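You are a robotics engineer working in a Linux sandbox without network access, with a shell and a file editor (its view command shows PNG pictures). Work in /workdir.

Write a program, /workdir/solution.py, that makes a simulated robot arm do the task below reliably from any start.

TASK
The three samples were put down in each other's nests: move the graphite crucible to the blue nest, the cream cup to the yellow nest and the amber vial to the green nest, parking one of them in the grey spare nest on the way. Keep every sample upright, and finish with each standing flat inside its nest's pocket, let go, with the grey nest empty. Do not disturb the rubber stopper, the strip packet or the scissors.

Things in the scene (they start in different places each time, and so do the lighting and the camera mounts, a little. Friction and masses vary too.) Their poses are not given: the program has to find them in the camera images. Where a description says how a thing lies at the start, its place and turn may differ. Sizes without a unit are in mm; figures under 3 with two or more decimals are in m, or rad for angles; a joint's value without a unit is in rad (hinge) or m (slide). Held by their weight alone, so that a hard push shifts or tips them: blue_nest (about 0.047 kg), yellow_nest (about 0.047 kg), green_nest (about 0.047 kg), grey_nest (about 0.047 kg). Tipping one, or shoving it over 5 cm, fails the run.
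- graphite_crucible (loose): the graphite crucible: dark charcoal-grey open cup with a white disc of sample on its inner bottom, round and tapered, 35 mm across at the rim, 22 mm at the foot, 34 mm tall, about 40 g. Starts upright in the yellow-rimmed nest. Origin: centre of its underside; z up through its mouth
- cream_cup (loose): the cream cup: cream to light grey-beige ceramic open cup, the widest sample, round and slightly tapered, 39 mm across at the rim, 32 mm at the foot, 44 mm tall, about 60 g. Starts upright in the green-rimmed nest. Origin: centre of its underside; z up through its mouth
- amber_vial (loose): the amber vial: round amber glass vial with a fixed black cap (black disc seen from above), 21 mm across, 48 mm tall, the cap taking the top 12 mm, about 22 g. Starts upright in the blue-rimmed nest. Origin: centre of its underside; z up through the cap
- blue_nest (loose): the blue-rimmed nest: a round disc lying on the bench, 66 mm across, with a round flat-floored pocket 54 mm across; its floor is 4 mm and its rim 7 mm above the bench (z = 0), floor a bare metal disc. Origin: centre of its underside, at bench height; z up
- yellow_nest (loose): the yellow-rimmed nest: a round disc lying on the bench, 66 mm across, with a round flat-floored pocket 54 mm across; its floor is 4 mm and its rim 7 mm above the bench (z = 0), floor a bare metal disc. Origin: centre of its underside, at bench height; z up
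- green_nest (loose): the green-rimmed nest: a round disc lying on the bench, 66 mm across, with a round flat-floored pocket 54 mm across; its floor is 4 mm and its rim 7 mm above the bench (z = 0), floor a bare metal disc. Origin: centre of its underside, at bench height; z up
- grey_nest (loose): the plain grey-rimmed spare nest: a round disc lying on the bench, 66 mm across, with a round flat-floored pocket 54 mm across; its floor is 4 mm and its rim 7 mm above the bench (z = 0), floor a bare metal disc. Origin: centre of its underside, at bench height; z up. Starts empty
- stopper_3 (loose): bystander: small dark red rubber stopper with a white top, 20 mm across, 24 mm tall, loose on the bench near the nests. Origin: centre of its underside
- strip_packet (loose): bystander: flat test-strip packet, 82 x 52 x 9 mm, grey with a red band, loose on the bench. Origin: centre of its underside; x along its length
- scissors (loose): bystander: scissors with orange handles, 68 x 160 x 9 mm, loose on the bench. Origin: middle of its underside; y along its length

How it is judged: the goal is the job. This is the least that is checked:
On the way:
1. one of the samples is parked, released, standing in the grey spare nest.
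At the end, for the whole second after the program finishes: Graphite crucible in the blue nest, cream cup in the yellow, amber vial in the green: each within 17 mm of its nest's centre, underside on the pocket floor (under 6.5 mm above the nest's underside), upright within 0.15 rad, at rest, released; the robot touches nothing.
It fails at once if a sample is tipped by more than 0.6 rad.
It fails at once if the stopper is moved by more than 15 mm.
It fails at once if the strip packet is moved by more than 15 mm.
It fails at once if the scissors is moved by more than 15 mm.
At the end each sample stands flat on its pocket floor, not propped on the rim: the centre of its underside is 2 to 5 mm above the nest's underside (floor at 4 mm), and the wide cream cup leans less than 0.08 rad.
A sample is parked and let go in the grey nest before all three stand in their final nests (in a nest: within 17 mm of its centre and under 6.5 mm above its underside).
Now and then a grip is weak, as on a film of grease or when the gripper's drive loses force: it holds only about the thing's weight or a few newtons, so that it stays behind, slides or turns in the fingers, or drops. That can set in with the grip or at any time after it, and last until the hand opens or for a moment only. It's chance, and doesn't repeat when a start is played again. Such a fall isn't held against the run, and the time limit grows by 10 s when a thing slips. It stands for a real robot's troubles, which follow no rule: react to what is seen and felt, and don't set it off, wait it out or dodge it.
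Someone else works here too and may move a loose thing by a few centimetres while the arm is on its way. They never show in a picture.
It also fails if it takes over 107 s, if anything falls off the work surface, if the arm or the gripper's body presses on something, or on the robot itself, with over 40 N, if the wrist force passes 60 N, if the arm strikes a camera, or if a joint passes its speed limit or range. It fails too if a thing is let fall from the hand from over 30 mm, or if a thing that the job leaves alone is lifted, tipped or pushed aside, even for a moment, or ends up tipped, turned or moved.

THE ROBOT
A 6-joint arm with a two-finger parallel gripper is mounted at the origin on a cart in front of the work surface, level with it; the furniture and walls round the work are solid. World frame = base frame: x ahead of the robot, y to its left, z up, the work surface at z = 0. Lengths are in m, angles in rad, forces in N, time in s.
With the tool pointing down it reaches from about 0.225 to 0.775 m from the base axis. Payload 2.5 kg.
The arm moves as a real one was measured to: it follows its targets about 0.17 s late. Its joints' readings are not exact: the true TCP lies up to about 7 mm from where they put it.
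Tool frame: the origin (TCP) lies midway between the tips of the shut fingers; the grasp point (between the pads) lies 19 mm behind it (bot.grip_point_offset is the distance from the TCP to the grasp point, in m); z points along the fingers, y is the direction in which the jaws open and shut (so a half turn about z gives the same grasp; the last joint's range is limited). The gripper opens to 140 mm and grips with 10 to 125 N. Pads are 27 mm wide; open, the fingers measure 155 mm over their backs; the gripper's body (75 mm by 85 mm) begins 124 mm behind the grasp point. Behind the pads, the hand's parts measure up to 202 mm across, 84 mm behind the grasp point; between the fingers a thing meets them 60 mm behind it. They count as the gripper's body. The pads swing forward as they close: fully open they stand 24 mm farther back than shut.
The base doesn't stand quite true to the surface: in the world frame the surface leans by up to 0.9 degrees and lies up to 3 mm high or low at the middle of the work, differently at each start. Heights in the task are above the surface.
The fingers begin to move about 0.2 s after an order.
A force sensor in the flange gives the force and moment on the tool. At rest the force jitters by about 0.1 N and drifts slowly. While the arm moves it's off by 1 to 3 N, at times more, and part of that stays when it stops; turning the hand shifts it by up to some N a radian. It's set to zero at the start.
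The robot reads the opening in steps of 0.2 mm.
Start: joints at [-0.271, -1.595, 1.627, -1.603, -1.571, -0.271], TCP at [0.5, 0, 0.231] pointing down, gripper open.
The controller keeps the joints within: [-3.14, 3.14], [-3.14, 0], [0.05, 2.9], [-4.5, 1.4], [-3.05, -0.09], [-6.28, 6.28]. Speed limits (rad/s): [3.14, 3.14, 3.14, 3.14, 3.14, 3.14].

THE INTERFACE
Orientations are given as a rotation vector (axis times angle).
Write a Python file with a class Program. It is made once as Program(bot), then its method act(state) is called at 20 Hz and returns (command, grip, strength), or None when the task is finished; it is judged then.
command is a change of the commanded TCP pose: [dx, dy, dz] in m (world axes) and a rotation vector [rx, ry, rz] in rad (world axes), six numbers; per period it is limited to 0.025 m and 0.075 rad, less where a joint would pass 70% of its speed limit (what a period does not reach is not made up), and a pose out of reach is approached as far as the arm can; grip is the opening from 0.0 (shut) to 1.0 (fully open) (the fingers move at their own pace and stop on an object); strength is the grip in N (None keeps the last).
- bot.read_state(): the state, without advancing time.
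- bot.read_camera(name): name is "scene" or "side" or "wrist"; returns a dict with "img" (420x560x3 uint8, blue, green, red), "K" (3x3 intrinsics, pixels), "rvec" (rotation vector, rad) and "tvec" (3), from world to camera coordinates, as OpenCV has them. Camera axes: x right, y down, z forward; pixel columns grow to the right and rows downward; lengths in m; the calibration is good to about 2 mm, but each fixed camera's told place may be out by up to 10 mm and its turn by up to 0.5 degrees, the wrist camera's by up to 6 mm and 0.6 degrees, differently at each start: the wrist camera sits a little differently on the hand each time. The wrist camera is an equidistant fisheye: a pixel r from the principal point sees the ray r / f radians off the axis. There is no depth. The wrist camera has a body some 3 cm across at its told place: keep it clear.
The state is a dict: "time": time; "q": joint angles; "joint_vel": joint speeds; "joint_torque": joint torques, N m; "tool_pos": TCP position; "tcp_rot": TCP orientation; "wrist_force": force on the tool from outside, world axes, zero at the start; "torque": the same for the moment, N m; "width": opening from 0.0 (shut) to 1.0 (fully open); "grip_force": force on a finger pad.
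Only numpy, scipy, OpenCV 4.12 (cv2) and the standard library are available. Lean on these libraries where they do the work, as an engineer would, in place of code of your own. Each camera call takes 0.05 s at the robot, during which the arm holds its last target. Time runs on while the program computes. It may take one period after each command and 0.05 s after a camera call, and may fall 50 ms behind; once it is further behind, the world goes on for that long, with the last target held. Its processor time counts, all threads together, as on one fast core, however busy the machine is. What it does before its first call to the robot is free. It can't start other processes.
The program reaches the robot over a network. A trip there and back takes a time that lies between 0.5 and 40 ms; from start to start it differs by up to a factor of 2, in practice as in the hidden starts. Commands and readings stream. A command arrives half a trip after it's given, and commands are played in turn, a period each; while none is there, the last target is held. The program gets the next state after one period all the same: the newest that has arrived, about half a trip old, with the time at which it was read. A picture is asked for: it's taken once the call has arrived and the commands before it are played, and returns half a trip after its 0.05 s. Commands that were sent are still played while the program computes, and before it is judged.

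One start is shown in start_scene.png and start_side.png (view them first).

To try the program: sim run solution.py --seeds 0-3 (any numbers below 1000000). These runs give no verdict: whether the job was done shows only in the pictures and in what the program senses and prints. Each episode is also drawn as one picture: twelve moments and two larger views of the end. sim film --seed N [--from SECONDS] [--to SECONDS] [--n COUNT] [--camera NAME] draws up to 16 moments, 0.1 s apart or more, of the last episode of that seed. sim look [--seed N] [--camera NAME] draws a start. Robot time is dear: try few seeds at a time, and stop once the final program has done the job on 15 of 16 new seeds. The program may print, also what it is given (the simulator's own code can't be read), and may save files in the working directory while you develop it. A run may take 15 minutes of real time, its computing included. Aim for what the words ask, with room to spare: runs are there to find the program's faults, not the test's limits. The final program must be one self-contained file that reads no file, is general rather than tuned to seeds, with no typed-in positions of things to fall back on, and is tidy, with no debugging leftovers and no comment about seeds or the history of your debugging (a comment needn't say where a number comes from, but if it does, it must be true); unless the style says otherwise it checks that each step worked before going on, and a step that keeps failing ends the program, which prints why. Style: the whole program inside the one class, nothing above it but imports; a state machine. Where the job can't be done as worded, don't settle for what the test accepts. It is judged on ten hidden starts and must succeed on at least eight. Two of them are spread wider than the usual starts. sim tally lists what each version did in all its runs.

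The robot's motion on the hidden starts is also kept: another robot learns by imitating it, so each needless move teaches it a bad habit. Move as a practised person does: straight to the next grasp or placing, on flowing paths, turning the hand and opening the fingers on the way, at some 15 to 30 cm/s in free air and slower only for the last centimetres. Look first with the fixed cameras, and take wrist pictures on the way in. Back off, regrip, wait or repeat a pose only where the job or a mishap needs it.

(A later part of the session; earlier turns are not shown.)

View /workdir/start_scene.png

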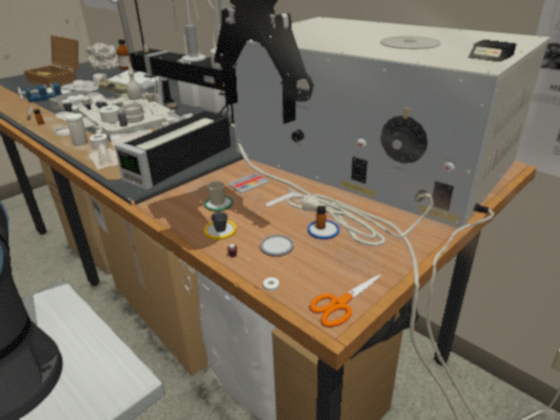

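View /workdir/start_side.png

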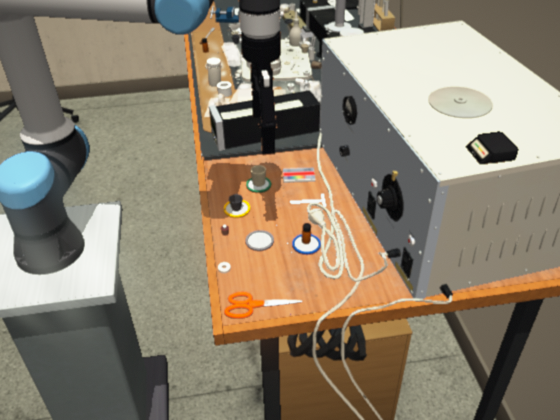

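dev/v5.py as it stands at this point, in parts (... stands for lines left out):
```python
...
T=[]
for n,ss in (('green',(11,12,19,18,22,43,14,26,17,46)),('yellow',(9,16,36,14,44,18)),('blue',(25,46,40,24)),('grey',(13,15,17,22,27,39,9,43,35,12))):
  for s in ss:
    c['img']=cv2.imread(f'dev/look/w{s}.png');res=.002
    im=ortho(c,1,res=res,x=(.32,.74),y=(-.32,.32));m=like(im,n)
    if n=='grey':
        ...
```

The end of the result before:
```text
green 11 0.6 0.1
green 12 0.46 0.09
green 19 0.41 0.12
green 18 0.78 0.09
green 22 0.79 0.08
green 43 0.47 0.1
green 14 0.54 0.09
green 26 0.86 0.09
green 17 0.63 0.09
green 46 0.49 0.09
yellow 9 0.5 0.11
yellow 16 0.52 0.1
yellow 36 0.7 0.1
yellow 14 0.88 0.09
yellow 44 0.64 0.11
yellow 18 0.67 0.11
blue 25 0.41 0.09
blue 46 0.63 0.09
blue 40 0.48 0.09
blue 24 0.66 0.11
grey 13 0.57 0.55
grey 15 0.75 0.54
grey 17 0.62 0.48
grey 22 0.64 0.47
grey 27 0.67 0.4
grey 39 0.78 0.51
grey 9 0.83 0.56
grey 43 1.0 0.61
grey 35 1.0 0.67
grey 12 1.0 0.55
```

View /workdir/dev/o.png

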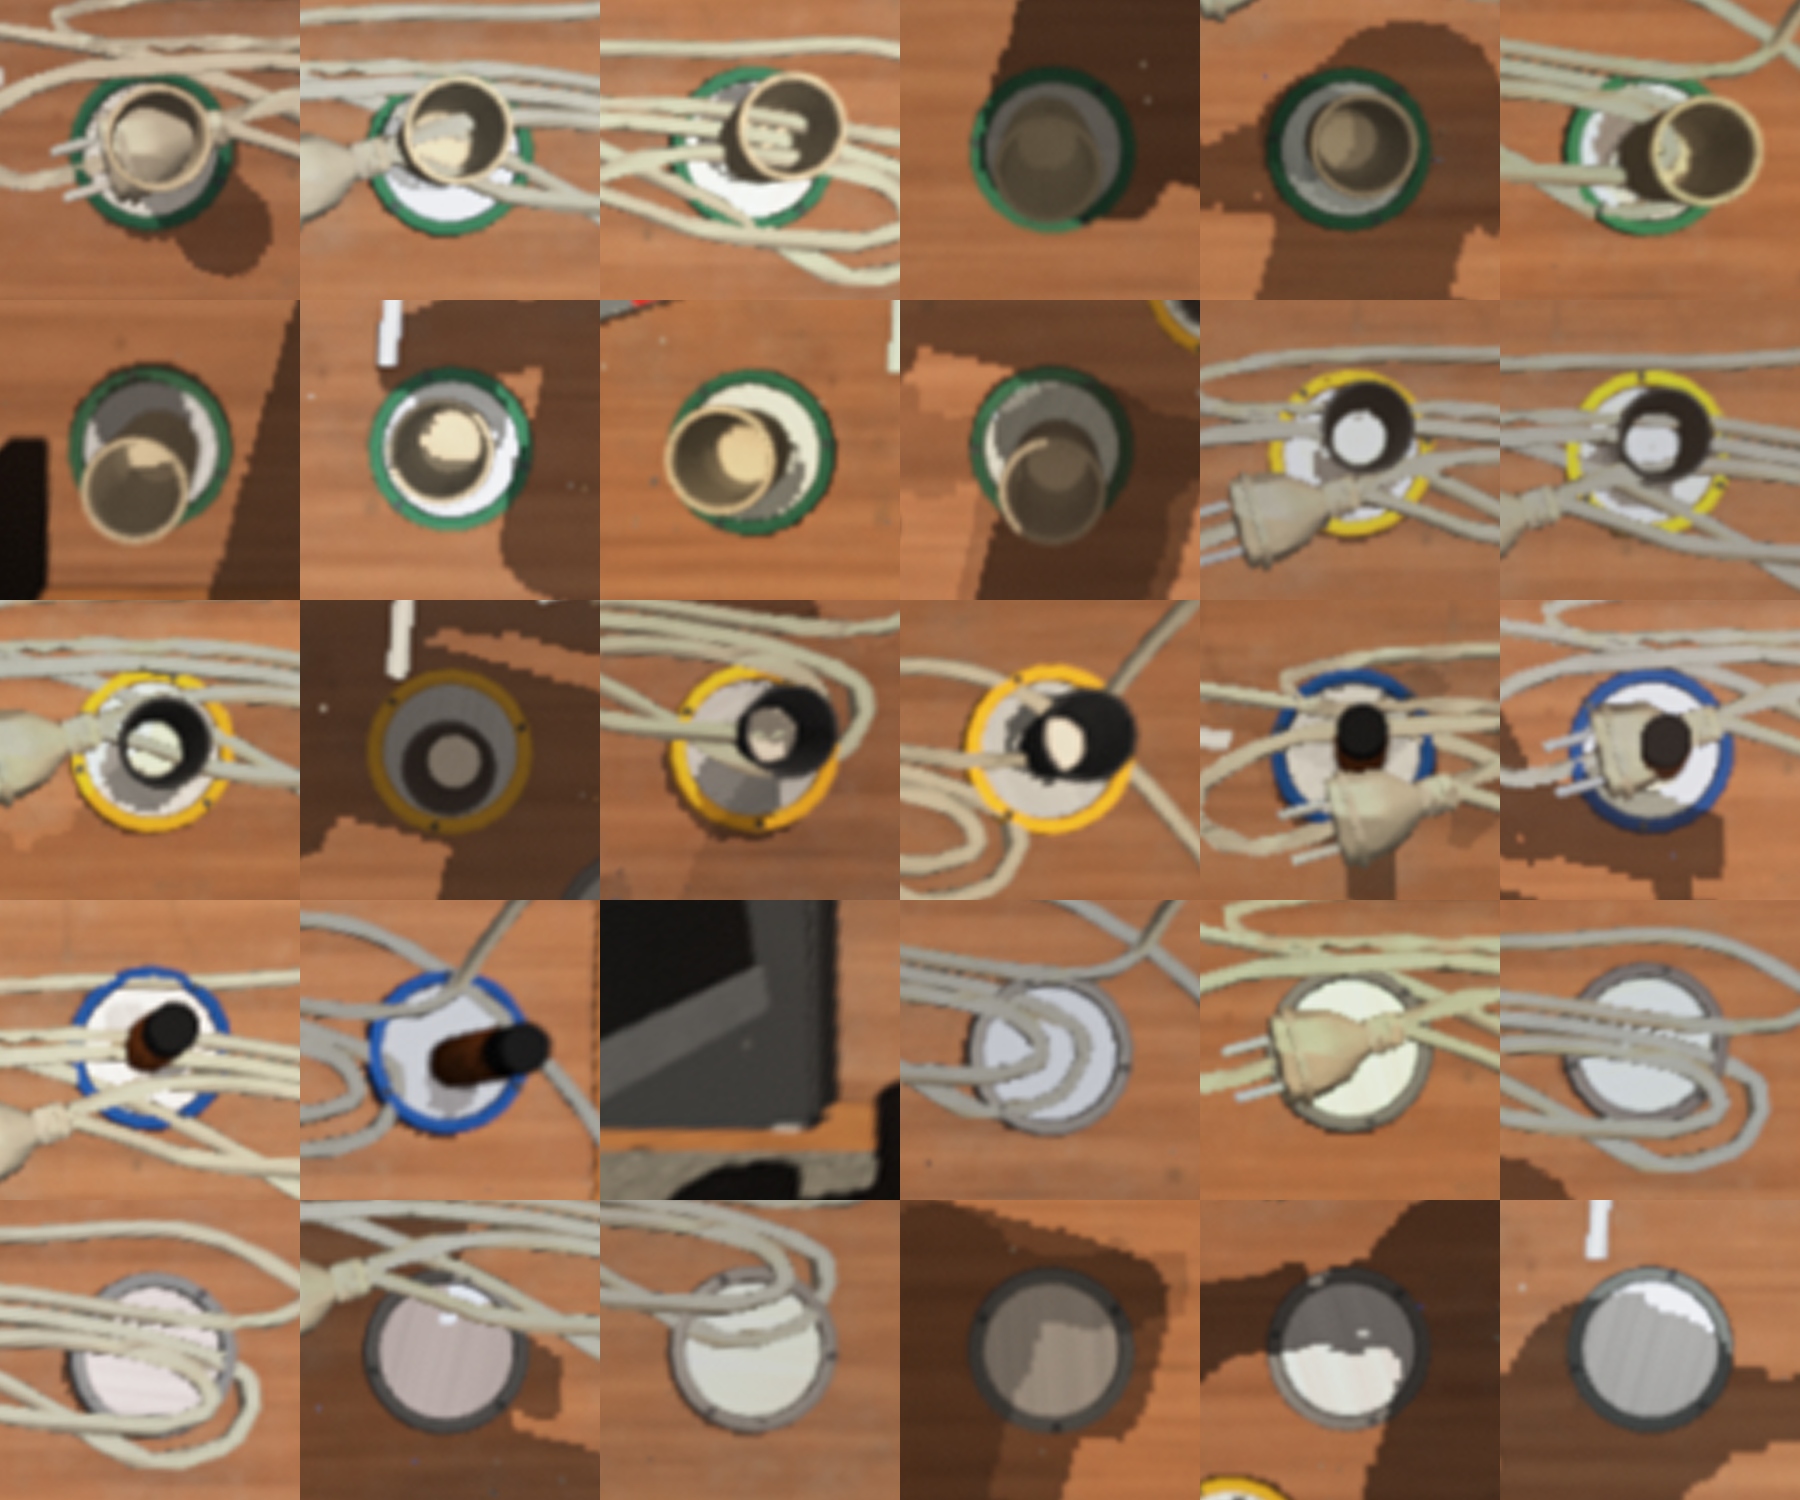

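```bash
cd /workdir; cat > dev/head.py <<'E'
import itertools

import cv2
import numpy as np
from scipy.ndimage import map_coordinates
from scipy.optimize import least_squares
from scipy.spatial.transform import Rotation


class Program:
E
cat > dev/data.py <<'E'
    """Puts three samples back in their own nests, using the grey nest as a buffer."""

    # Round things: radius at the top, radius at the foot, height.
    SHAPE = {"crucible": (0.0175, 0.011, 0.034), "cup": (0.0195, 0.016, 0.044),
             "vial": (0.0105, 0.0105, 0.048), "stopper": (0.009, 0.010, 0.024)}
    START = {"crucible": "yellow", "cup": "green", "vial": "blue"}
    GOAL = {"crucible": "blue", "cup": "yellow", "vial": "green"}
    NESTS = ("blue", "green", "yellow", "grey")
    NEST_R, POCKET_R, FLOOR_Z, RIM_Z = 0.033, 0.027, 0.004, 0.007
    BENCH_CENTRE, BENCH_HALF = np.array([0.53, 0.0]), np.array([0.21, 0.32])

    STROKE, PAD_HALF, PAD_THICK, PAD_SWING = 0.140, 0.013, 0.0065, 0.0238
E
cat > dev/vision.py <<'E'

    # ------------------------------------------------------------------ cameras

    @staticmethod
    def ramp(value, low, high):
        return np.clip((value - low) / (high - low), 0.0, 1.0)

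    @staticmethod
    def project(view, points):
        """Pixels of points given in the frame that the view's pose refers to."""
        x = points @ view["R"].T + view["t"]
        if view["fisheye"]:
            r = np.maximum(np.hypot(x[..., 0], x[..., 1]), 1e-9)
            scale = np.arctan2(r, x[..., 2]) / r
        else:
            scale = 1.0 / x[..., 2]
        return x[..., :2] * scale[..., None] * np.diag(view["K"])[:2] + view["K"][:2, 2]

    def picture(self, camera):
        """Take a picture. Its fourth channel is zero where the hand or its load is in the way."""
        shot = self.bot.read_camera(camera)
        view = {"K": shot["K"], "fisheye": camera == "wrist", "t": np.ravel(shot["tvec"]),
                "R": Rotation.from_rotvec(np.ravel(shot["rvec"])).as_matrix()}
        clear = np.full(shot["img"].shape[:2], 255, np.uint8)
        if camera == "wrist":
            if self.mount is None:
                self.calibrate_mount(view, shot["img"])
            turn, shift = self.mount_error
            view["R"], view["t"] = turn @ view["R"], turn @ view["t"] + shift
            for part in self.hand_parts():
                hull = cv2.convexHull(self.project(self.mount, part).round().astype(np.int32))
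                cv2.fillConvexPoly(clear, hull, 0)
        view["img"] = np.dstack([shot["img"], clear])
        view["eye"] = -view["R"].T @ view["t"]
        return view

    def calibrate_mount(self, view, img):
        """Find how the wrist camera really sits, from the outline of the open fingertips."""
        told_r = view["R"] @ Rotation.from_rotvec(self.state["tcp_rot"]).as_matrix()
        told_t = view["R"] @ self.state["tool_pos"] + view["t"]
        grip = np.array([0.0, 0.0, -self.PAD_SWING]) @ told_r.T + told_t
        gap, half, tip = self.STROKE / 2, self.PAD_HALF, -self.PAD_SWING
        rows = []  # point on an edge, direction of the edge, direction out of the finger
        for s in (-1, 1):
            rows += [(x, s * gap, tip, 1, 0, 0, 0, -s, 0) for x in np.linspace(-0.01, 0.01, 8)]
            rows += [(half, s * (gap + y), tip, 0, 1, 0, 1, 0, 0) for y in np.linspace(0.002, 0.0045, 4)]
            for z in tip - np.linspace(0.004, 0.036, 9):
                rows.append((-half, s * gap, z, 0, 0, 1, -1, -s, 0))
                rows.append((half, s * (gap + self.PAD_THICK), z, 0, 0, 1, 1, s, 0))
        points, along, outward = np.split(np.array(rows, float), 3, axis=1)

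        def mount(x):
            turn = Rotation.from_rotvec(x[3:]).as_matrix()
            return dict(view, R=turn @ told_r, t=turn @ told_t + x[:3])

        def unit(v):
            return v / np.linalg.norm(v, axis=1, keepdims=True)

        bright, x = img.max(axis=2).astype(float), np.zeros(6)
        for reach in (14, 6, 3):
            uv = self.project(mount(x), points)
            tangent = unit(self.project(mount(x), points + 1e-3 * along) - uv)
            normal = self.project(mount(x), points + 1e-3 * outward) - uv
            normal = unit(normal - tangent * (normal * tangent).sum(axis=1, keepdims=True))
            steps = np.arange(-reach, reach + 0.01, 0.25)
            probe = uv[:, None] + normal[:, None] * steps[:, None]
            profile = map_coordinates(bright, [probe[..., 1], probe[..., 0]], order=1)
            dark = np.minimum(profile[:, :1], profile.min(axis=1, keepdims=True)) + 40
            rise = (profile[:, 6:] - profile[:, :-6]) * (profile[:, :-6] < dark)
            edge = uv + normal * steps[rise.argmax(axis=1) + 3][:, None]
            seen = rise.max(axis=1) > 10
            x = least_squares(
                lambda x: np.r_[((self.project(mount(x), points) - edge) * normal).sum(axis=1)[seen] / 0.3,
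                                x[:3] / 0.003, x[3:] / 0.005],
                x, loss="soft_l1", x_scale=1e-3, max_nfev=15).x
        self.mount = mount(x)
        self.mount_error = Rotation.from_rotvec(x[3:]).as_matrix(), x[:3]

    def pad_setback(self, gap):
        """How far behind the TCP the fingertips stand at an opening."""
        return self.PAD_SWING * (gap / self.STROKE) ** 2.5

    def hand_parts(self):
        """Convex point sets in the tool frame that cover the hand and what it holds."""
        gap = self.state["width"] * self.STROKE
        tip = -self.pad_setback(gap)

        def box(x, y0, y1, z0, z1):
            return np.array(list(itertools.product((-x, x), np.linspace(y0, y1, 3), (z0, z1))))

        parts = [box(0.04, -0.05, 0.05, -0.20, -0.135)]
        for s in (-1, 1):
            inner, outer = s * (gap / 2 - 0.002), s * (gap / 2 + 0.009)
            parts.append(box(0.015, inner, outer, tip + 0.002, tip - 0.065))
            parts.append(np.vstack([box(0.021, inner, outer + s * 0.02, tip - 0.05, tip - 0.07),
                                    box(0.021, 0.0, s * 0.065, -0.14, -0.15)]))
        if self.load is not None:
            parts.append(self.load)
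        return parts

    def plan_view(self, view, centre, half, z, res):
        """Resample a picture onto the plane at height z. Rows run along x, columns along y."""
        nx, ny = (np.broadcast_to(half, 2) / res).astype(int)
        grid = np.mgrid[-nx:nx + 1, -ny:ny + 1].transpose(1, 2, 0) * res + centre[:2]
        uv = self.project(view, np.dstack([grid, np.full(grid.shape[:2], z)]).astype(np.float32))
        patch = cv2.remap(view["img"], uv.astype(np.float32), None, cv2.INTER_LINEAR)
        return grid, patch[..., :3].astype(np.float32), (patch[..., 3] == 255).astype(np.float32)

    # ------------------------------------------------------------------ finding things

    def likeness(self, bgr, what):
        """How well each pixel's colour suits a material, 0 to 1. Ratios make it shadow-proof."""
        blue, green, red = np.moveaxis(bgr + 6, -1, 0)
        warm, lemon = np.log(red / green), np.log(green / blue)
        value, ramp = np.maximum(np.maximum(red, green), blue), self.ramp
        if what == "wood":
            return ramp(warm, 0.15, 0.3)
        if what == "blue":
            return ramp(value, 30, 50) * ramp(-warm - lemon, 0.15, 0.5) * ramp(-lemon, 0.0, 0.2)
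        if what == "green":
            return ramp(value, 25, 45) * ramp(-warm, 0.05, 0.2) * ramp(lemon, -0.1, 0.05)
        if what == "yellow":
            hue = (green - blue) / np.maximum(red - blue, 1)
            return ramp(value, 40, 60) * ramp(hue, 0.48, 0.6) * ramp(lemon, 0.35, 0.65)
        if what == "grey":
            return ramp(value, 30, 45) * ramp(np.hypot(warm - 0.03, lemon - 0.03), 0.3, 0.17)
        if what == "cup":
            return ramp(value, 35, 50) * ramp(abs(warm - 0.08), 0.28, 0.18) * ramp(lemon, 0.02, 0.1)
        if what == "crucible":
            return ramp(value, 125, 85) * ramp(np.hypot(warm - 0.03, lemon), 0.35, 0.2)
        if what == "vial":
            return ramp(green, 75, 50) * np.maximum(ramp(value, 75, 55), ramp(lemon, 0.25, 0.5))
        return ramp(green, 75, 50) * ramp(warm - lemon, 0.2, 0.45)  # the stopper's dark red

    @staticmethod
    def masked_mean(image, clear, kernel):
        """Mean of the visible pixels under a kernel; tends to zero where few are visible."""
        kernel = (kernel / kernel.sum()).astype(np.float32)
        share = cv2.filter2D(clear, -1, kernel, borderType=cv2.BORDER_CONSTANT)
        total = cv2.filter2D((image * clear).astype(np.float32), -1, kernel, borderType=cv2.BORDER_CONSTANT)
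        return total / np.maximum(share, 0.45)

    @staticmethod
    def edge_match(image, clear, sketch, soft):
        """How well the image's edge directions agree with a sketch's, at every shift."""
        def gradient(a):
            return [cv2.Sobel(a.astype(np.float32), -1, dx, 1 - dx, scale=1 / 8) for dx in (0, 1)]

        def correlate(a, kernel):
            return cv2.filter2D(a, -1, kernel, borderType=cv2.BORDER_CONSTANT)

        (gx, gy), (kx, ky) = gradient(image), gradient(sketch)
        clear = cv2.erode(clear, None)
        gain, weight = clear / (np.hypot(gx, gy) + soft), np.hypot(kx, ky)
        seen = np.maximum(correlate(clear, weight), 0.5 * weight.sum())
        return (correlate(gx * gain, kx) + correlate(gy * gain, ky)) / seen

    @staticmethod
    def peak(grid, score):
        """Place (interpolated) and value of a score map's maximum."""
        i, j = np.unravel_index(score.argmax(), score.shape)
        place = grid[i, j].copy()
        if 0 < i < score.shape[0] - 1 and 0 < j < score.shape[1] - 1:
            for axis, (a, b, c) in enumerate((score[i - 1:i + 2, j], score[i, j - 1:j + 2])):
                place[axis] += (grid[1, 0, 0] - grid[0, 0, 0]) * 0.5 * (c - a) / max(2 * b - a - c, 1e-6)
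        return place, float(score[i, j])

    def nest_map(self, view, nest, centre, half, z):
        """Score, about 0 to 1, for the nest being centred on each cell of a plan view."""
        res = 0.002
        grid, bgr, clear = self.plan_view(view, centre, half, z + 0.006, res)
        r = np.hypot(*np.mgrid[-22:23, -22:23]) * res
        colour = self.likeness(bgr, nest)
        if nest != "grey":
            rim = self.masked_mean(colour, clear, abs(r - 0.030) <= 0.003)
            return grid, rim - self.masked_mean(colour, clear, (r < 0.021) | (abs(r - 0.040) < 0.003))
        wood = self.likeness(bgr, "wood")
        pocket = self.edge_match(np.log(bgr[..., 0] + 6), clear, self.ramp(r, 0.029, 0.025), 0.06)
        outline = self.edge_match(wood, clear, self.ramp(r, 0.031, 0.035), 0.1)
        return grid, pocket + 0.6 * outline - 1.5 * self.masked_mean(wood, clear, r < 0.030)

    def body_map(self, view, name, foot, half, res):
        """Score for an upright round thing standing on each cell of a plan view around foot."""
        top_r, foot_r, height = self.SHAPE[name]
        top_z, eye = foot[2] + height, view["eye"]
        grid, bgr, clear = self.plan_view(view, foot, half, top_z, res)
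        lean = np.linalg.norm(eye[:2] - foot[:2]) * height / (eye[2] - foot[2])
        n = int((top_r + lean + 0.005) / res)
        cells = np.mgrid[-n:n + 1, -n:n + 1].transpose(1, 2, 0) * res

        def disc(depth, radius):
            """A level disc on the axis, depth below the top, as it appears in the top's plane."""
            shrink = (eye[2] - top_z) / (eye[2] - top_z + depth)
            distance = np.linalg.norm(cells - (eye[:2] - foot[:2]) * (1 - shrink), axis=2)
            return self.ramp(distance - radius * shrink, res, -res)

        def solid(depth):
            return np.max([disc(d, top_r + (foot_r - top_r) * d / height)
                           for d in np.linspace(0, depth, 9)], axis=0)

        body, mouth = solid(height), disc(0, top_r - 0.002)
        if name == "crucible":
            skin = body - mouth * disc(height - 0.005, 0.010)
            sketch = -body + 0.5 * (body - skin)
        elif name == "cup":
            skin = body
            sketch = -0.5 * body + (disc(0, top_r) - mouth) - 0.3 * mouth
        elif name == "vial":
            skin = body
            sketch = -0.6 * body - 0.4 * solid(0.012)
        else:
            skin = body - disc(0, 0.005)
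            sketch = -skin
        edges = self.edge_match(np.log(bgr[..., 1] + 6), clear, sketch, 40 * res)
        return grid, edges * self.masked_mean(self.likeness(bgr, name), clear, skin)

    def find_body(self, view, name, foot, reach):
        """Foot point and score of an upright round thing within reach of foot."""
        for window, res in ((reach, 0.002), (0.006, 0.001)):
            grid, score = self.body_map(view, name, foot, window + 0.045, res)
            score[np.linalg.norm(grid - foot[:2], axis=2) > window] = 0
            place, quality = self.peak(grid, score)
            foot = np.r_[place, foot[2]]
        return foot, quality

    def fit_nest(self, view, nest, start, z_sigma):
        """Fit the rim's two circles. Returns the origin, its z error and the share of edge seen."""
        angle = np.linspace(0, 2 * np.pi, 72, endpoint=False)
        out = np.tile(np.c_[np.cos(angle), np.sin(angle), 0 * angle], (2, 1))
        outer = np.arange(144) >= 72
        facing = out @ (view["eye"] - start) > 0
        ring = out * np.where(outer, self.NEST_R, self.POCKET_R)[:, None]
        ring[:, 2] = np.where(outer, np.where(facing, 0, self.RIM_Z), np.where(facing, self.RIM_Z, self.FLOOR_Z))
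        to_wood = {"blue": (-1, 0, 1), "green": (0, -1, 1), "yellow": (1, -1.4, 0.4), "grey": (-1, 0, 1)}[nest]
        steps = np.arange(-22, 23) * 0.00025
        origin, z_error, share = start, z_sigma, 0.0
        for reach in (12, 6):
            uv = self.project(view, (origin + ring)[:, None] + out[:, None] * steps[:, None])
            strip = cv2.remap(view["img"], uv.astype(np.float32), None, cv2.INTER_LINEAR).astype(np.float32)
            bgr = cv2.blur(strip[..., :3], (3, 1))
            feature = np.where(outer[:, None], bgr @ np.array(to_wood), -bgr.min(axis=2))
            at = np.arange(22 - reach, 23 + reach)
            rise = feature[:, at + 3] - feature[:, at - 3]
            best, rows = at[rise.argmax(axis=1)], np.arange(144)
            side = np.where(outer, 9, -9)
            rim, beyond = bgr[rows, best - side], bgr[rows, best + side]
            good = ((rise.max(axis=1) > 6) & (abs(best - 22) < reach) & (strip[..., 3].min(axis=1) == 255)
                    & (self.likeness(rim, nest) > 0.5)
                    & (np.where(outer, self.likeness(beyond, "wood"), self.likeness(beyond, "grey")) > 0.5))
            if good.sum() < 12:
                return start, z_sigma, 0.0
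            found = uv[rows, best][good]
            normal = (uv[:, -1] - uv[:, 0])[good]
            tangent = (self.project(view, origin + ring + 1e-3 * np.cross(out, (0, 0, 1))) - uv[:, 22])[good]
            normal = tangent[:, ::-1] * (1, -1) / np.linalg.norm(tangent, axis=1, keepdims=True)
            fit = least_squares(
                lambda p: np.r_[((self.project(view, p + ring[good]) - found) * normal).sum(axis=1) / 0.5,
                                (p[2] - start[2]) / z_sigma],
                origin, loss="soft_l1", x_scale=1e-3, max_nfev=10)
            origin, share = fit.x, (abs(fit.fun[:-1]) < 2).sum() / 144
            z_error = np.sqrt(np.linalg.pinv(fit.jac.T @ fit.jac)[2, 2])
        return origin, z_error, share
E
cat > dev/t1.py <<'E'
import time,pickle
exec(open('dev/head.py').read()+open('dev/data.py').read()+open('dev/vision.py').read())
np.set_printoptions(precision=1,suppress=True)
T=[]
for s in range(48):
    d=pickle.load(open(f'dev/s{s if s<8 else 0}.pkl','rb'))
    if s>=8:d['wrist']['img']=cv2.imread(f'dev/look/w{s}.png')
    class B:
        def read_camera(_,n):return d[n]
    p=Program();p.bot=B();p.state=d['state'];p.mount=None;p.load=None
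    t=time.time();v=p.picture('wrist');line=f'{s} {p.mount_error[1]*1e3} {time.time()-t:.2f}';N={};im=v['img'][...,:3].copy();im[v['img'][...,3]==0]+=40
    for n in p.NESTS:
        g,sc=p.nest_map(v,n,p.BENCH_CENTRE,p.BENCH_HALF,0)
        if n=='grey':
            for o in N.values(): sc[np.linalg.norm(g-o[:2],axis=2)<.055]=0
        xy,q=p.peak(g,sc);sc[np.linalg.norm(g-xy,axis=2)<.02]=0
        o,ze,sh=p.fit_nest(v,n,np.r_[xy,0],.006);N[n]=o
        line+=f' |{n[:4]} {q:.2f}/{sc.max():.2f} z{o[2]*1e3:+.1f} {ze*1e3:.1f} {sh:.2f}'
        a=np.linspace(0,6.28,30)
        for u in p.project(v,o+np.c_[.033*np.cos(a),.033*np.sin(a),a*0+.007]): im[int(u[1]+.5)%420,int(u[0]+.5)%560]=(255,0,255)
    line+='\n      '
    for b in p.SHAPE:
        if b=='stopper':
            g,sc=p.body_map(v,b,np.r_[p.BENCH_CENTRE,0],p.BENCH_HALF,.002);xy,q=p.peak(g,sc);f=np.r_[xy,0]
        else: f=N[p.START[b]]+(0,0,.004)
        t=time.time();f2,q=p.find_body(v,b,f,.06);t=time.time()-t
        g,sc=p.body_map(v,b,f2,.12,.002);q0=sc.max();sc[np.linalg.norm(g-f2[:2],axis=2)<.006]=0
        line+=f' |{b[:4]} {q:.2f} ({q0:.2f}/{sc.max():.2f}) {np.linalg.norm(f2-f)*1e3:.0f}mm'
        r,_,h=p.SHAPE[b]
        for u in p.project(v,f2+np.c_[r*np.cos(a),r*np.sin(a),a*0+h][::2]): im[int(u[1]+.5)%420,int(u[0]+.5)%560]=(0,255,0)
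    print(line,round(t,3));T.append(im[40:320,80:500])
cv2.imwrite('dev/o.png',np.vstack([np.hstack(T[i:i+4]) for i in range(0,24,4)]))
E
OMP_NUM_THREADS=1 python3 dev/t1.py
```

View /workdir/dev/o.png

```text
0 [ 2.3  3.1 -2.2] 0.04 |blue 0.81/0.19 z-0.1 1.2 0.99 |gree 0.61/0.10 z-1.5 1.3 0.76 |yell 0.89/0.18 z-2.1 1.2 0.88 |grey 1.10/0.18 z-1.6 0.9 0.99
       |cruc 0.78 (0.67/0.19) 3mm |cup 0.52 (0.39/0.30) 5mm |vial 0.52 (0.48/0.25) 8mm |stop 0.11 (0.09/0.05) 6mm 0.018
1 [-4.1  1.9 -1.7] 0.04 |blue 0.65/0.09 z-2.9 1.4 0.88 |gree 0.69/0.15 z-6.7 2.2 0.59 |yell 0.93/0.11 z-4.5 1.0 0.91 |grey 1.09/0.45 z-6.0 1.2 0.91
       |cruc 0.46 (0.41/0.13) 4mm |cup 0.39 (0.60/0.60) 5mm |vial 0.64 (0.57/0.33) 5mm |stop 0.36 (0.33/0.19) 6mm 0.02
2 [0.3 3.7 0.4] 0.04 |blue 0.75/0.16 z-7.5 1.2 0.94 |gree 0.61/0.09 z-2.3 1.5 0.73 |yell 0.88/0.10 z-4.7 1.1 0.90 |grey 1.10/0.36 z-5.7 1.1 0.94
       |cruc 0.64 (0.54/0.20) 6mm |cup 0.73 (0.66/0.20) 6mm |vial 0.61 (0.56/0.32) 4mm |stop 0.43 (0.39/0.18) 5mm 0.018
3 [ 0.1 -0.2 -4.1] 0.03 |blue 0.74/0.08 z-4.8 1.2 0.99 |gree 0.55/0.12 z-6.0 1.6 0.61 |yell 0.79/0.22 z-9.3 1.4 0.69 |grey 1.05/0.46 z-9.8 1.1 1.00
       |cruc 0.67 (0.58/0.25) 3mm |cup 0.52 (0.49/0.19) 4mm |vial 0.46 (0.43/0.26) 4mm |stop 0.19 (0.19/0.17) 9mm 0.017
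4 [-0.2 -2.4  2.5] 0.03 |blue 0.85/0.15 z-4.1 2.3 0.57 |gree 0.49/0.10 z-1.1 1.7 0.47 |yell 0.88/0.10 z-1.7 1.0 0.99 |grey 1.14/0.34 z-2.1 1.0 0.98
       |cruc 0.67 (0.58/0.15) 4mm |cup 0.65 (0.59/0.21) 5mm |vial 0.59 (0.54/0.30) 5mm |stop 0.12 (0.12/0.10) 54mm 0.019
5 [ 2.3 -3.5 -0.8] 0.04 |blue 0.75/0.10 z-6.4 1.5 0.81 |gree 0.94/0.17 z-14.7 6.4 0.36 |yell 0.47/0.11 z-1.8 1.9 0.42 |grey 1.16/0.37 z-3.7 1.0 1.00
       |cruc 0.56 (0.49/0.29) 5mm |cup 0.16 (0.20/0.14) 24mm |vial 0.58 (0.55/0.37) 2mm |stop 0.44 (0.38/0.15) 1mm 0.018
6 [ 1.7  0.9 -5.7] 0.04 |blue 0.79/0.14 z-3.4 1.1 0.97 |gree 0.64/0.10 z-3.6 1.5 0.67 |yell 0.93/0.10 z-1.7 1.1 0.92 |grey 1.12/0.17 z-4.0 1.2 1.00
       |cruc 0.70 (0.61/0.27) 3mm |cup 0.62 (0.55/0.14) 4mm |vial 0.49 (0.44/0.30) 8mm |stop 0.16 (0.17/0.15) 12mm 0.011
7 [-1.5 -0.5 -2.9] 0.02 |blue 0.80/0.18 z-6.5 1.3 0.95 |gree 0.61/0.19 z-3.9 1.5 0.69 |yell 0.96/0.19 z-4.8 1.6 0.68 |grey 1.15/0.38 z-3.3 1.0 1.00
       |cruc 0.78 (0.67/0.24) 5mm |cup 0.58 (0.54/0.15) 5mm |vial 0.56 (0.52/0.30) 7mm |stop 0.48 (0.40/0.15) 1mm 0.012
8 [-2.1  1.5 -2.6] 0.03 |blue 0.71/0.17 z-6.7 1.2 0.93 |gree 0.59/0.10 z-16.0 3.6 0.49 |yell 0.61/0.12 z-0.8 1.7 0.60 |grey 1.14/0.47 z-3.2 1.1 0.98
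       |cruc 0.62 (0.56/0.11) 2mm |cup 0.62 (0.60/0.18) 6mm |vial 0.57 (0.52/0.32) 6mm |stop 0.10 (0.09/0.07) 53mm 0.02
9 [ 1.1  0.1 -2.7] 0.04 |blue 0.65/0.17 z-4.3 1.2 0.98 |gree 0.62/0.13 z-10.1 2.2 0.59 |yell 0.50/0.11 z-3.1 1.5 0.49 |grey 0.91/0.33 z-4.6 1.2 0.85
       |cruc 0.59 (0.50/0.40) 4mm |cup 0.63 (0.54/0.19) 2mm |vial 0.49 (0.44/0.26) 2mm |stop 0.09 (0.09/0.06) 21mm 0.018
10 [-2.8  2.4  2. ] 0.04 |blue 0.77/0.12 z-0.9 1.2 0.99 |gree 0.58/0.19 z-5.5 1.8 0.62 |yell 0.89/0.11 z-1.6 1.1 0.89 |grey 1.11/0.35 z-2.5 1.2 0.95
       |cruc 0.61 (0.50/0.18) 5mm |cup 0.58 (0.49/0.30) 5mm |vial 0.56 (0.53/0.32) 5mm |stop 0.11 (0.13/0.05) 8mm 0.012
11 [0.8 3.4 1.6] 0.02 |blue 0.77/0.11 z-7.2 1.1 1.00 |gree 0.61/0.10 z-3.9 1.3 0.69 |yell 0.87/0.14 z-9.0 1.3 0.81 |grey 1.15/0.46 z-5.7 1.1 1.00
       |cruc 0.68 (0.58/0.21) 4mm |cup 0.55 (0.34/0.17) 1mm |vial 0.61 (0.55/0.33) 2mm |stop 0.35 (0.37/0.22) 2mm 0.013
12 [ 0.5 -1.2 -5.9] 0.03 |blue 0.79/0.11 z-4.3 1.1 0.97 |gree 0.45/0.10 z+0.4 2.2 0.48 |yell 0.92/0.23 z-2.4 1.6 0.54 |grey 1.14/0.45 z-3.7 0.9 1.00
       |cruc 0.35 (0.27/0.09) 3mm |cup 0.56 (0.47/0.18) 5mm |vial 0.58 (0.54/0.31) 5mm |stop 0.44 (0.37/0.10) 4mm 0.014
13 [ 3.   1.1 -4.1] 0.02 |blue 0.73/0.11 z-4.6 1.2 0.93 |gree 0.58/0.10 z-5.5 1.8 0.61 |yell 0.91/0.14 z-5.0 1.2 0.86 |grey 0.69/0.43 z-2.9 1.3 0.63
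       |cruc 0.57 (0.52/0.52) 4mm |cup 0.56 (0.48/0.21) 5mm |vial 0.42 (0.39/0.25) 3mm |stop 0.08 (0.07/0.05) 15mm 0.014
14 [ 1.4  2.7 -1.7] 0.03 |blue 0.60/0.08 z-2.1 1.4 0.77 |gree 0.51/0.15 z-9.0 1.9 0.62 |yell 0.86/0.09 z-3.5 1.0 0.98 |grey 1.05/0.44 z-7.6 1.0 1.00
       |cruc 0.81 (0.70/0.16) 4mm |cup 0.57 (0.52/0.52) 4mm |vial 0.38 (0.35/0.33) 4mm |stop 0.31 (0.27/0.12) 4mm 0.015
15 [-3.1 -0.7 -5. ] 0.04 |blue 0.64/0.08 z-5.8 1.0 0.96 |gree 0.60/0.10 z-8.6 1.3 0.74 |yell 0.82/0.20 z-6.7 2.4 0.48 |grey 0.86/0.44 z-7.1 1.3 0.78
       |cruc 0.59 (0.52/0.19) 4mm |cup 0.55 (0.45/0.19) 5mm |vial 0.57 (0.53/0.18) 3mm |stop 0.30 (0.28/0.18) 6mm 0.016
16 [-0.8  3.9 -3.6] 0.03 |blue 0.59/0.20 z-1.9 1.4 0.67 |gree 0.56/0.09 z-10.3 2.8 0.53 |yell 0.48/0.11 z+2.8 1.7 0.35 |grey 1.12/0.47 z-2.1 1.0 1.00
       |cruc 0.53 (0.47/0.35) 2mm |cup 0.59 (0.56/0.14) 2mm |vial 0.54 (0.49/0.33) 2mm |stop 0.14 (0.15/0.11) 7mm 0.015
17 [ 0.2 -2.4 -6.5] 0.04 |blue 0.67/0.09 z-1.2 1.3 0.82 |gree 0.60/0.09 z-5.8 1.5 0.72 |yell 0.88/0.24 z-4.1 1.1 0.88 |grey 0.81/0.43 z+1.4 1.2 0.69
       |cruc 0.63 (0.53/0.15) 5mm |cup 0.58 (0.49/0.11) 0mm |vial 0.62 (0.57/0.37) 6mm |stop 0.48 (0.43/0.14) 4mm 0.017
18 [ 0.5  4.1 -4.5] 0.03 |blue 0.57/0.16 z-38.5 15.1 0.25 |gree 0.77/0.11 z-6.6 1.2 0.88 |yell 0.72/0.13 z+3.6 1.5 0.57 |grey 1.12/0.32 z-1.7 1.0 1.00
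       |cruc 0.58 (0.52/0.49) 1mm |cup 0.28 (0.27/0.14) 4mm |vial 0.01 (0.14/0.14) 42mm |stop 0.41 (0.37/0.09) 2mm 0.018
19 [-2.1  1.1 -1.4] 0.04 |blue 0.31/0.12 z-5.0 1.7 0.47 |gree 0.40/0.16 z+0.0 1.7 0.38 |yell 0.90/0.12 z-4.3 1.2 0.97 |grey 1.15/0.47 z-3.2 1.1 1.00
       |cruc 0.59 (0.51/0.17) 5mm |cup 0.58 (0.51/0.17) 3mm |vial 0.25 (0.22/0.13) 1mm |stop 0.08 (0.07/0.04) 9mm 0.012
20 [ 0.4 -0.7 -3.5] 0.02 |blue 0.61/0.10 z+6.1 1.6 0.62 |gree 0.52/0.13 z-5.6 1.5 0.69 |yell 0.93/0.11 z-2.6 1.0 0.98 |grey 0.98/0.30 z-9.8 5.4 0.40
       |cruc 0.72 (0.61/0.19) 5mm |cup 0.67 (0.59/0.26) 5mm |vial 0.54 (0.51/0.48) 4mm |stop 0.12 (0.12/0.12) 12mm 0.012
21 [-0.2 -1.4 -3.5] 0.02 |blue 0.85/0.09 z-0.5 1.0 1.00 |gree 0.64/0.11 z-5.7 1.4 0.74 |yell 0.77/0.16 z-5.5 1.4 0.72 |grey 1.12/0.45 z-0.2 1.0 1.00
       |cruc 0.62 (0.55/0.20) 3mm |cup 0.55 (0.40/0.12) 4mm |vial 0.56 (0.51/0.24) 3mm |stop 0.23 (0.22/0.17) 39mm 0.019
22 [1.  1.7 0.8] 0.03 |blue 0.76/0.08 z-6.1 1.0 0.97 |gree 0.76/0.09 z-4.7 1.1 0.95 |yell 0.85/0.20 z-7.4 1.5 0.65 |grey 0.80/0.47 z-2.8 1.4 0.67
       |cruc 0.66 (0.59/0.27) 4mm |cup 0.48 (0.41/0.21) 4mm |vial 0.67 (0.63/0.27) 2mm |stop 0.15 (0.15/0.14) 55mm 0.016
23 [ 0.7  2.1 -6. ] 0.04 |blue 0.66/0.09 z+4.2 1.5 0.74 |gree 0.59/0.12 z-3.1 1.4 0.71 |yell 0.91/0.18 z-3.1 1.1 0.96 |grey 1.10/0.46 z-5.1 1.1 1.00
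       |cruc 0.68 (0.57/0.18) 5mm |cup 0.58 (0.47/0.47) 2mm |vial 0.43 (0.40/0.28) 4mm |stop 0.13 (0.13/0.11) 54mm 0.018
24 [-4.4 -4.5 -1.3] 0.04 |blue 0.65/0.11 z-2.9 1.6 0.58 |gree 0.72/0.09 z-4.1 1.1 0.88 |yell 0.81/0.12 z-4.2 1.4 0.77 |grey 1.13/0.30 z-6.2 1.1 1.00
       |cruc 0.62 (0.57/0.26) 3mm |cup 0.61 (0.55/0.14) 5mm |vial 0.65 (0.59/0.46) 6mm |stop 0.12 (0.11/0.11) 14mm 0.018
25 [-2.9  2.8 -1.6] 0.03 |blue 0.39/0.09 z+0.1 1.9 0.36 |gree 0.61/0.18 z-5.1 1.5 0.72 |yell 0.73/0.11 z-0.1 1.6 0.57 |grey 1.12/0.45 z-6.2 1.1 0.99
       |cruc 0.70 (0.63/0.36) 3mm |cup 0.67 (0.57/0.24) 1mm |vial 0.57 (0.52/0.48) 2mm |stop 0.13 (0.14/0.07) 7mm 0.017
26 [-0.5  4.4 -2. ] 0.03 |blue 0.77/0.09 z-7.6 1.2 0.95 |gree 0.82/0.09 z-6.2 1.0 1.00 |yell 0.48/0.10 z-5.3 2.7 0.44 |grey 1.11/0.46 z-9.9 1.3 0.92
       |cruc 0.57 (0.50/0.20) 1mm |cup 0.47 (0.44/0.30) 4mm |vial 0.59 (0.53/0.32) 6mm |stop 0.38 (0.35/0.09) 1mm 0.018
27 [5.2 0.  0.9] 0.04 |blue 0.84/0.20 z-1.3 1.7 0.66 |gree 0.68/0.09 z-0.1 1.2 0.81 |yell 0.89/0.10 z-0.4 1.0 0.92 |grey 0.70/0.43 z+1.6 1.4 0.67
       |cruc 0.67 (0.60/0.15) 4mm |cup 0.58 (0.47/0.15) 4mm |vial 0.12 (0.08/0.08) 2mm |stop 0.11 (0.10/0.07) 16mm 0.016
28 [-2.3 -2.2 -0.4] 0.04 |blue 0.85/0.23 z-2.9 1.3 0.92 |gree 0.65/0.22 z-6.8 1.7 0.65 |yell 0.74/0.11 z-2.4 1.3 0.77 |grey 1.13/0.42 z+0.7 1.0 1.00
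       |cruc 0.62 (0.54/0.20) 5mm |cup 0.60 (0.53/0.13) 2mm |vial 0.51 (0.49/0.27) 5mm |stop 0.32 (0.30/0.16) 14mm 0.016
29 [ 0.5  3.6 -3.5] 0.03 |blue 0.73/0.08 z-1.2 1.1 0.97 |gree 0.51/0.09 z-8.7 1.8 0.66 |yell 0.66/0.21 z-6.9 1.5 0.74 |grey 1.16/0.46 z+0.8 1.1 1.00
       |cruc 0.70 (0.62/0.21) 7mm |cup 0.55 (0.51/0.17) 1mm |vial 0.57 (0.54/0.29) 4mm |stop 0.22 (0.19/0.09) 7mm 0.016
30 [0.6 2.5 1.6] 0.03 |blue 0.88/0.14 z-4.4 1.0 1.00 |gree 0.65/0.16 z-9.0 1.5 0.74 |yell 0.76/0.24 z-9.3 1.6 0.67 |grey 1.08/0.42 z-3.7 1.2 0.97
       |cruc 0.74 (0.67/0.20) 3mm |cup 0.66 (0.58/0.13) 2mm |vial 0.55 (0.51/0.30) 5mm |stop 0.32 (0.29/0.10) 2mm 0.017
31 [ 4.7 -2.8 -3. ] 0.04 |blue 0.73/0.18 z-4.7 1.4 0.81 |gree 0.60/0.09 z-5.6 1.6 0.65 |yell 0.96/0.11 z-1.7 1.0 1.00 |grey 1.13/0.46 z-3.4 1.2 0.99
       |cruc 0.73 (0.65/0.14) 5mm |cup 0.62 (0.55/0.14) 2mm |vial 0.70 (0.65/0.50) 4mm |stop 0.10 (0.12/0.11) 11mm 0.018
32 [ 0.3  0.1 -4.5] 0.03 |blue 0.83/0.21 z-5.8 1.6 0.67 |gree 0.60/0.11 z-3.0 1.4 0.72 |yell 0.82/0.22 z-5.3 1.4 0.77 |grey 1.10/0.38 z-3.7 1.0 1.00
       |cruc 0.73 (0.65/0.23) 5mm |cup 0.57 (0.51/0.17) 5mm |vial 0.60 (0.56/0.31) 4mm |stop 0.40 (0.37/0.10) 1mm 0.018
33 [ 0.  -4.8 -2.4] 0.04 |blue 0.85/0.12 z-3.9 1.0 1.00 |gree 0.78/0.10 z-24.5 5.5 0.40 |yell 0.95/0.11 z-4.3 1.0 0.91 |grey 1.14/0.38 z-4.4 1.2 0.97
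       |cruc 0.67 (0.58/0.15) 6mm |cup 0.05 (0.13/0.13) 15mm |vial 0.55 (0.49/0.26) 6mm |stop 0.12 (0.12/0.10) 53mm 0.016
34 [-2.8  3.6 -1.4] 0.02 |blue 0.73/0.08 z-6.7 1.1 0.97 |gree 0.58/0.19 z-10.3 1.6 0.69 |yell 0.96/0.14 z-5.2 1.0 0.92 |grey 1.15/0.46 z-7.4 1.1 0.92
       |cruc 0.64 (0.56/0.17) 4mm |cup 0.60 (0.55/0.10) 3mm |vial 0.53 (0.49/0.20) 4mm |stop 0.26 (0.26/0.21) 9mm 0.014
35 [1.3 2.1 3.5] 0.03 |blue 0.65/0.12 z-1.4 1.6 0.69 |gree 0.64/0.21 z-6.3 1.7 0.63 |yell 0.95/0.22 z-4.4 1.3 0.90 |grey 1.12/0.33 z-3.3 1.0 0.97
       |cruc 0.65 (0.56/0.22) 4mm |cup 0.77 (0.69/0.20) 3mm |vial 0.52 (0.48/0.28) 7mm |stop 0.17 (0.18/0.13) 54mm 0.017
36 [ 2.9 -1.5  0.6] 0.03 |blue 0.60/0.10 z+2.3 1.6 0.59 |gree 0.57/0.17 z-5.3 1.5 0.71 |yell 0.69/0.10 z+0.5 1.4 0.66 |grey 1.16/0.46 z-2.1 1.1 1.00
       |cruc 0.63 (0.54/0.22) 2mm |cup 0.57 (0.49/0.22) 5mm |vial 0.56 (0.53/0.38) 2mm |stop 0.00 (0.00/0.00) 15mm 0.016
37 [-1.4  0.5  2.5] 0.02 |blue 0.76/0.12 z-5.8 1.1 1.00 |gree 0.63/0.10 z-2.2 1.5 0.65 |yell 0.75/0.11 z-10.1 1.6 0.67 |grey 1.14/0.46 z-3.6 1.2 0.88
       |cruc 0.70 (0.62/0.31) 5mm |cup 0.53 (0.48/0.16) 6mm |vial 0.50 (0.49/0.30) 6mm |stop 0.45 (0.44/0.12) 4mm 0.015
38 [ 0.8  2.4 -2.1] 0.02 |blue 0.76/0.08 z-4.2 1.0 0.98 |gree 0.63/0.20 z-8.4 1.7 0.67 |yell 0.90/0.17 z-5.4 1.3 0.86 |grey 1.11/0.47 z-9.3 1.1 1.00
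       |cruc 0.60 (0.51/0.12) 3mm |cup 0.55 (0.52/0.21) 4mm |vial 0.36 (0.33/0.17) 6mm |stop 0.29 (0.24/0.02) 1mm 0.013
39 [ 2.1 -2.  -2.5] 0.04 |blue 0.85/0.09 z-3.2 1.3 0.90 |gree 0.64/0.20 z-6.8 1.8 0.63 |yell 0.89/0.11 z-1.9 1.0 0.92 |grey 0.94/0.15 z-3.6 1.2 0.81
       |cruc 0.64 (0.56/0.14) 6mm |cup 0.51 (0.53/0.19) 1mm |vial 0.51 (0.49/0.35) 4mm |stop 0.29 (0.29/0.19) 6mm 0.021
40 [-3.3  0.1  2.6] 0.04 |blue 0.49/0.10 z+1.2 1.7 0.45 |gree 0.79/0.18 z-5.7 2.0 0.59 |yell 0.86/0.23 z-1.6 1.2 0.89 |grey 1.10/0.45 z-1.2 1.0 1.00
       |cruc 0.62 (0.52/0.15) 4mm |cup 0.50 (0.44/0.22) 1mm |vial 0.48 (0.45/0.45) 2mm |stop 0.11 (0.11/0.09) 6mm 0.013
41 [-0.4 -2.5 -6.8] 0.03 |blue 0.73/0.08 z-0.6 1.0 0.99 |gree 0.61/0.14 z-51.4 14.4 0.26 |yell 0.92/0.20 z+4.4 5.0 0.33 |grey 1.17/0.45 z-0.3 0.9 1.00
       |cruc 0.19 (0.20/0.20) 7mm |cup 0.19 (0.22/0.18) 20mm |vial 0.64 (0.60/0.20) 7mm |stop 0.41 (0.37/0.09) 2mm 0.018
42 [-2.4  0.7 -1.8] 0.03 |blue 0.64/0.17 z-2.6 1.3 0.84 |gree 0.59/0.09 z-3.5 1.4 0.73 |yell 0.76/0.18 z-1.0 1.4 0.64 |grey 1.13/0.31 z-4.6 1.0 1.00
       |cruc 0.60 (0.54/0.24) 3mm |cup 0.58 (0.50/0.15) 5mm |vial 0.42 (0.37/0.20) 9mm |stop 0.03 (0.02/0.02) 5mm 0.017
43 [ 0.3 -3.4 -4. ] 0.03 |blue 0.74/0.09 z+0.8 1.0 0.97 |gree 0.47/0.10 z+2.8 2.0 0.38 |yell 0.80/0.17 z-0.5 2.9 0.40 |grey 1.12/0.44 z-4.3 1.1 0.91
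       |cruc 0.64 (0.58/0.35) 3mm |cup 0.63 (0.57/0.16) 5mm |vial 0.72 (0.66/0.26) 5mm |stop 0.16 (0.16/0.15) 54mm 0.018
44 [-4.4  1.1 -5.2] 0.04 |blue 0.77/0.09 z-3.2 1.1 1.00 |gree 0.56/0.10 z-7.6 1.4 0.73 |yell 0.67/0.12 z-3.2 1.5 0.63 |grey 0.93/0.46 z-17.1 5.6 0.42
       |cruc 0.62 (0.55/0.30) 5mm |cup 0.63 (0.48/0.26) 5mm |vial 0.50 (0.45/0.37) 5mm |stop 0.17 (0.16/0.13) 53mm 0.019
45 [-0.9  2.1  0.8] 0.03 |blue 0.83/0.20 z-2.2 1.3 0.83 |gree 0.64/0.10 z-4.6 1.6 0.63 |yell 0.91/0.10 z-2.1 1.1 0.91 |grey 1.14/0.39 z-2.1 1.0 0.99
       |cruc 0.66 (0.55/0.18) 5mm |cup 0.60 (0.46/0.24) 5mm |vial 0.64 (0.57/0.40) 4mm |stop 0.17 (0.18/0.14) 13mm 0.017
46 [-0.1 -2.8 -3. ] 0.03 |blue 0.58/0.09 z-0.0 1.2 0.69 |gree 0.44/0.09 z-7.6 1.5 0.68 |yell 0.91/0.10 z-4.1 1.0 0.99 |grey 1.07/0.45 z-9.8 1.1 0.99
       |cruc 0.71 (0.60/0.15) 5mm |cup 0.49 (0.49/0.49) 5mm |vial 0.29 (0.29/0.27) 3mm |stop 0.40 (0.37/0.15) 5mm 0.012
47 [-0.9 -3.   1.4] 0.02 |blue 0.78/0.14 z-22.6 9.4 0.36 |gree 0.65/0.10 z-3.5 1.8 0.60 |yell 0.90/0.10 z-5.0 1.0 0.99 |grey 0.91/0.44 z-10.9 5.1 0.42
       |cruc 0.72 (0.62/0.06) 4mm |cup 0.61 (0.54/0.17) 5mm |vial 0.31 (0.47/0.47) 10mm |stop 0.50 (0.44/0.15) 3mm 0.015
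```

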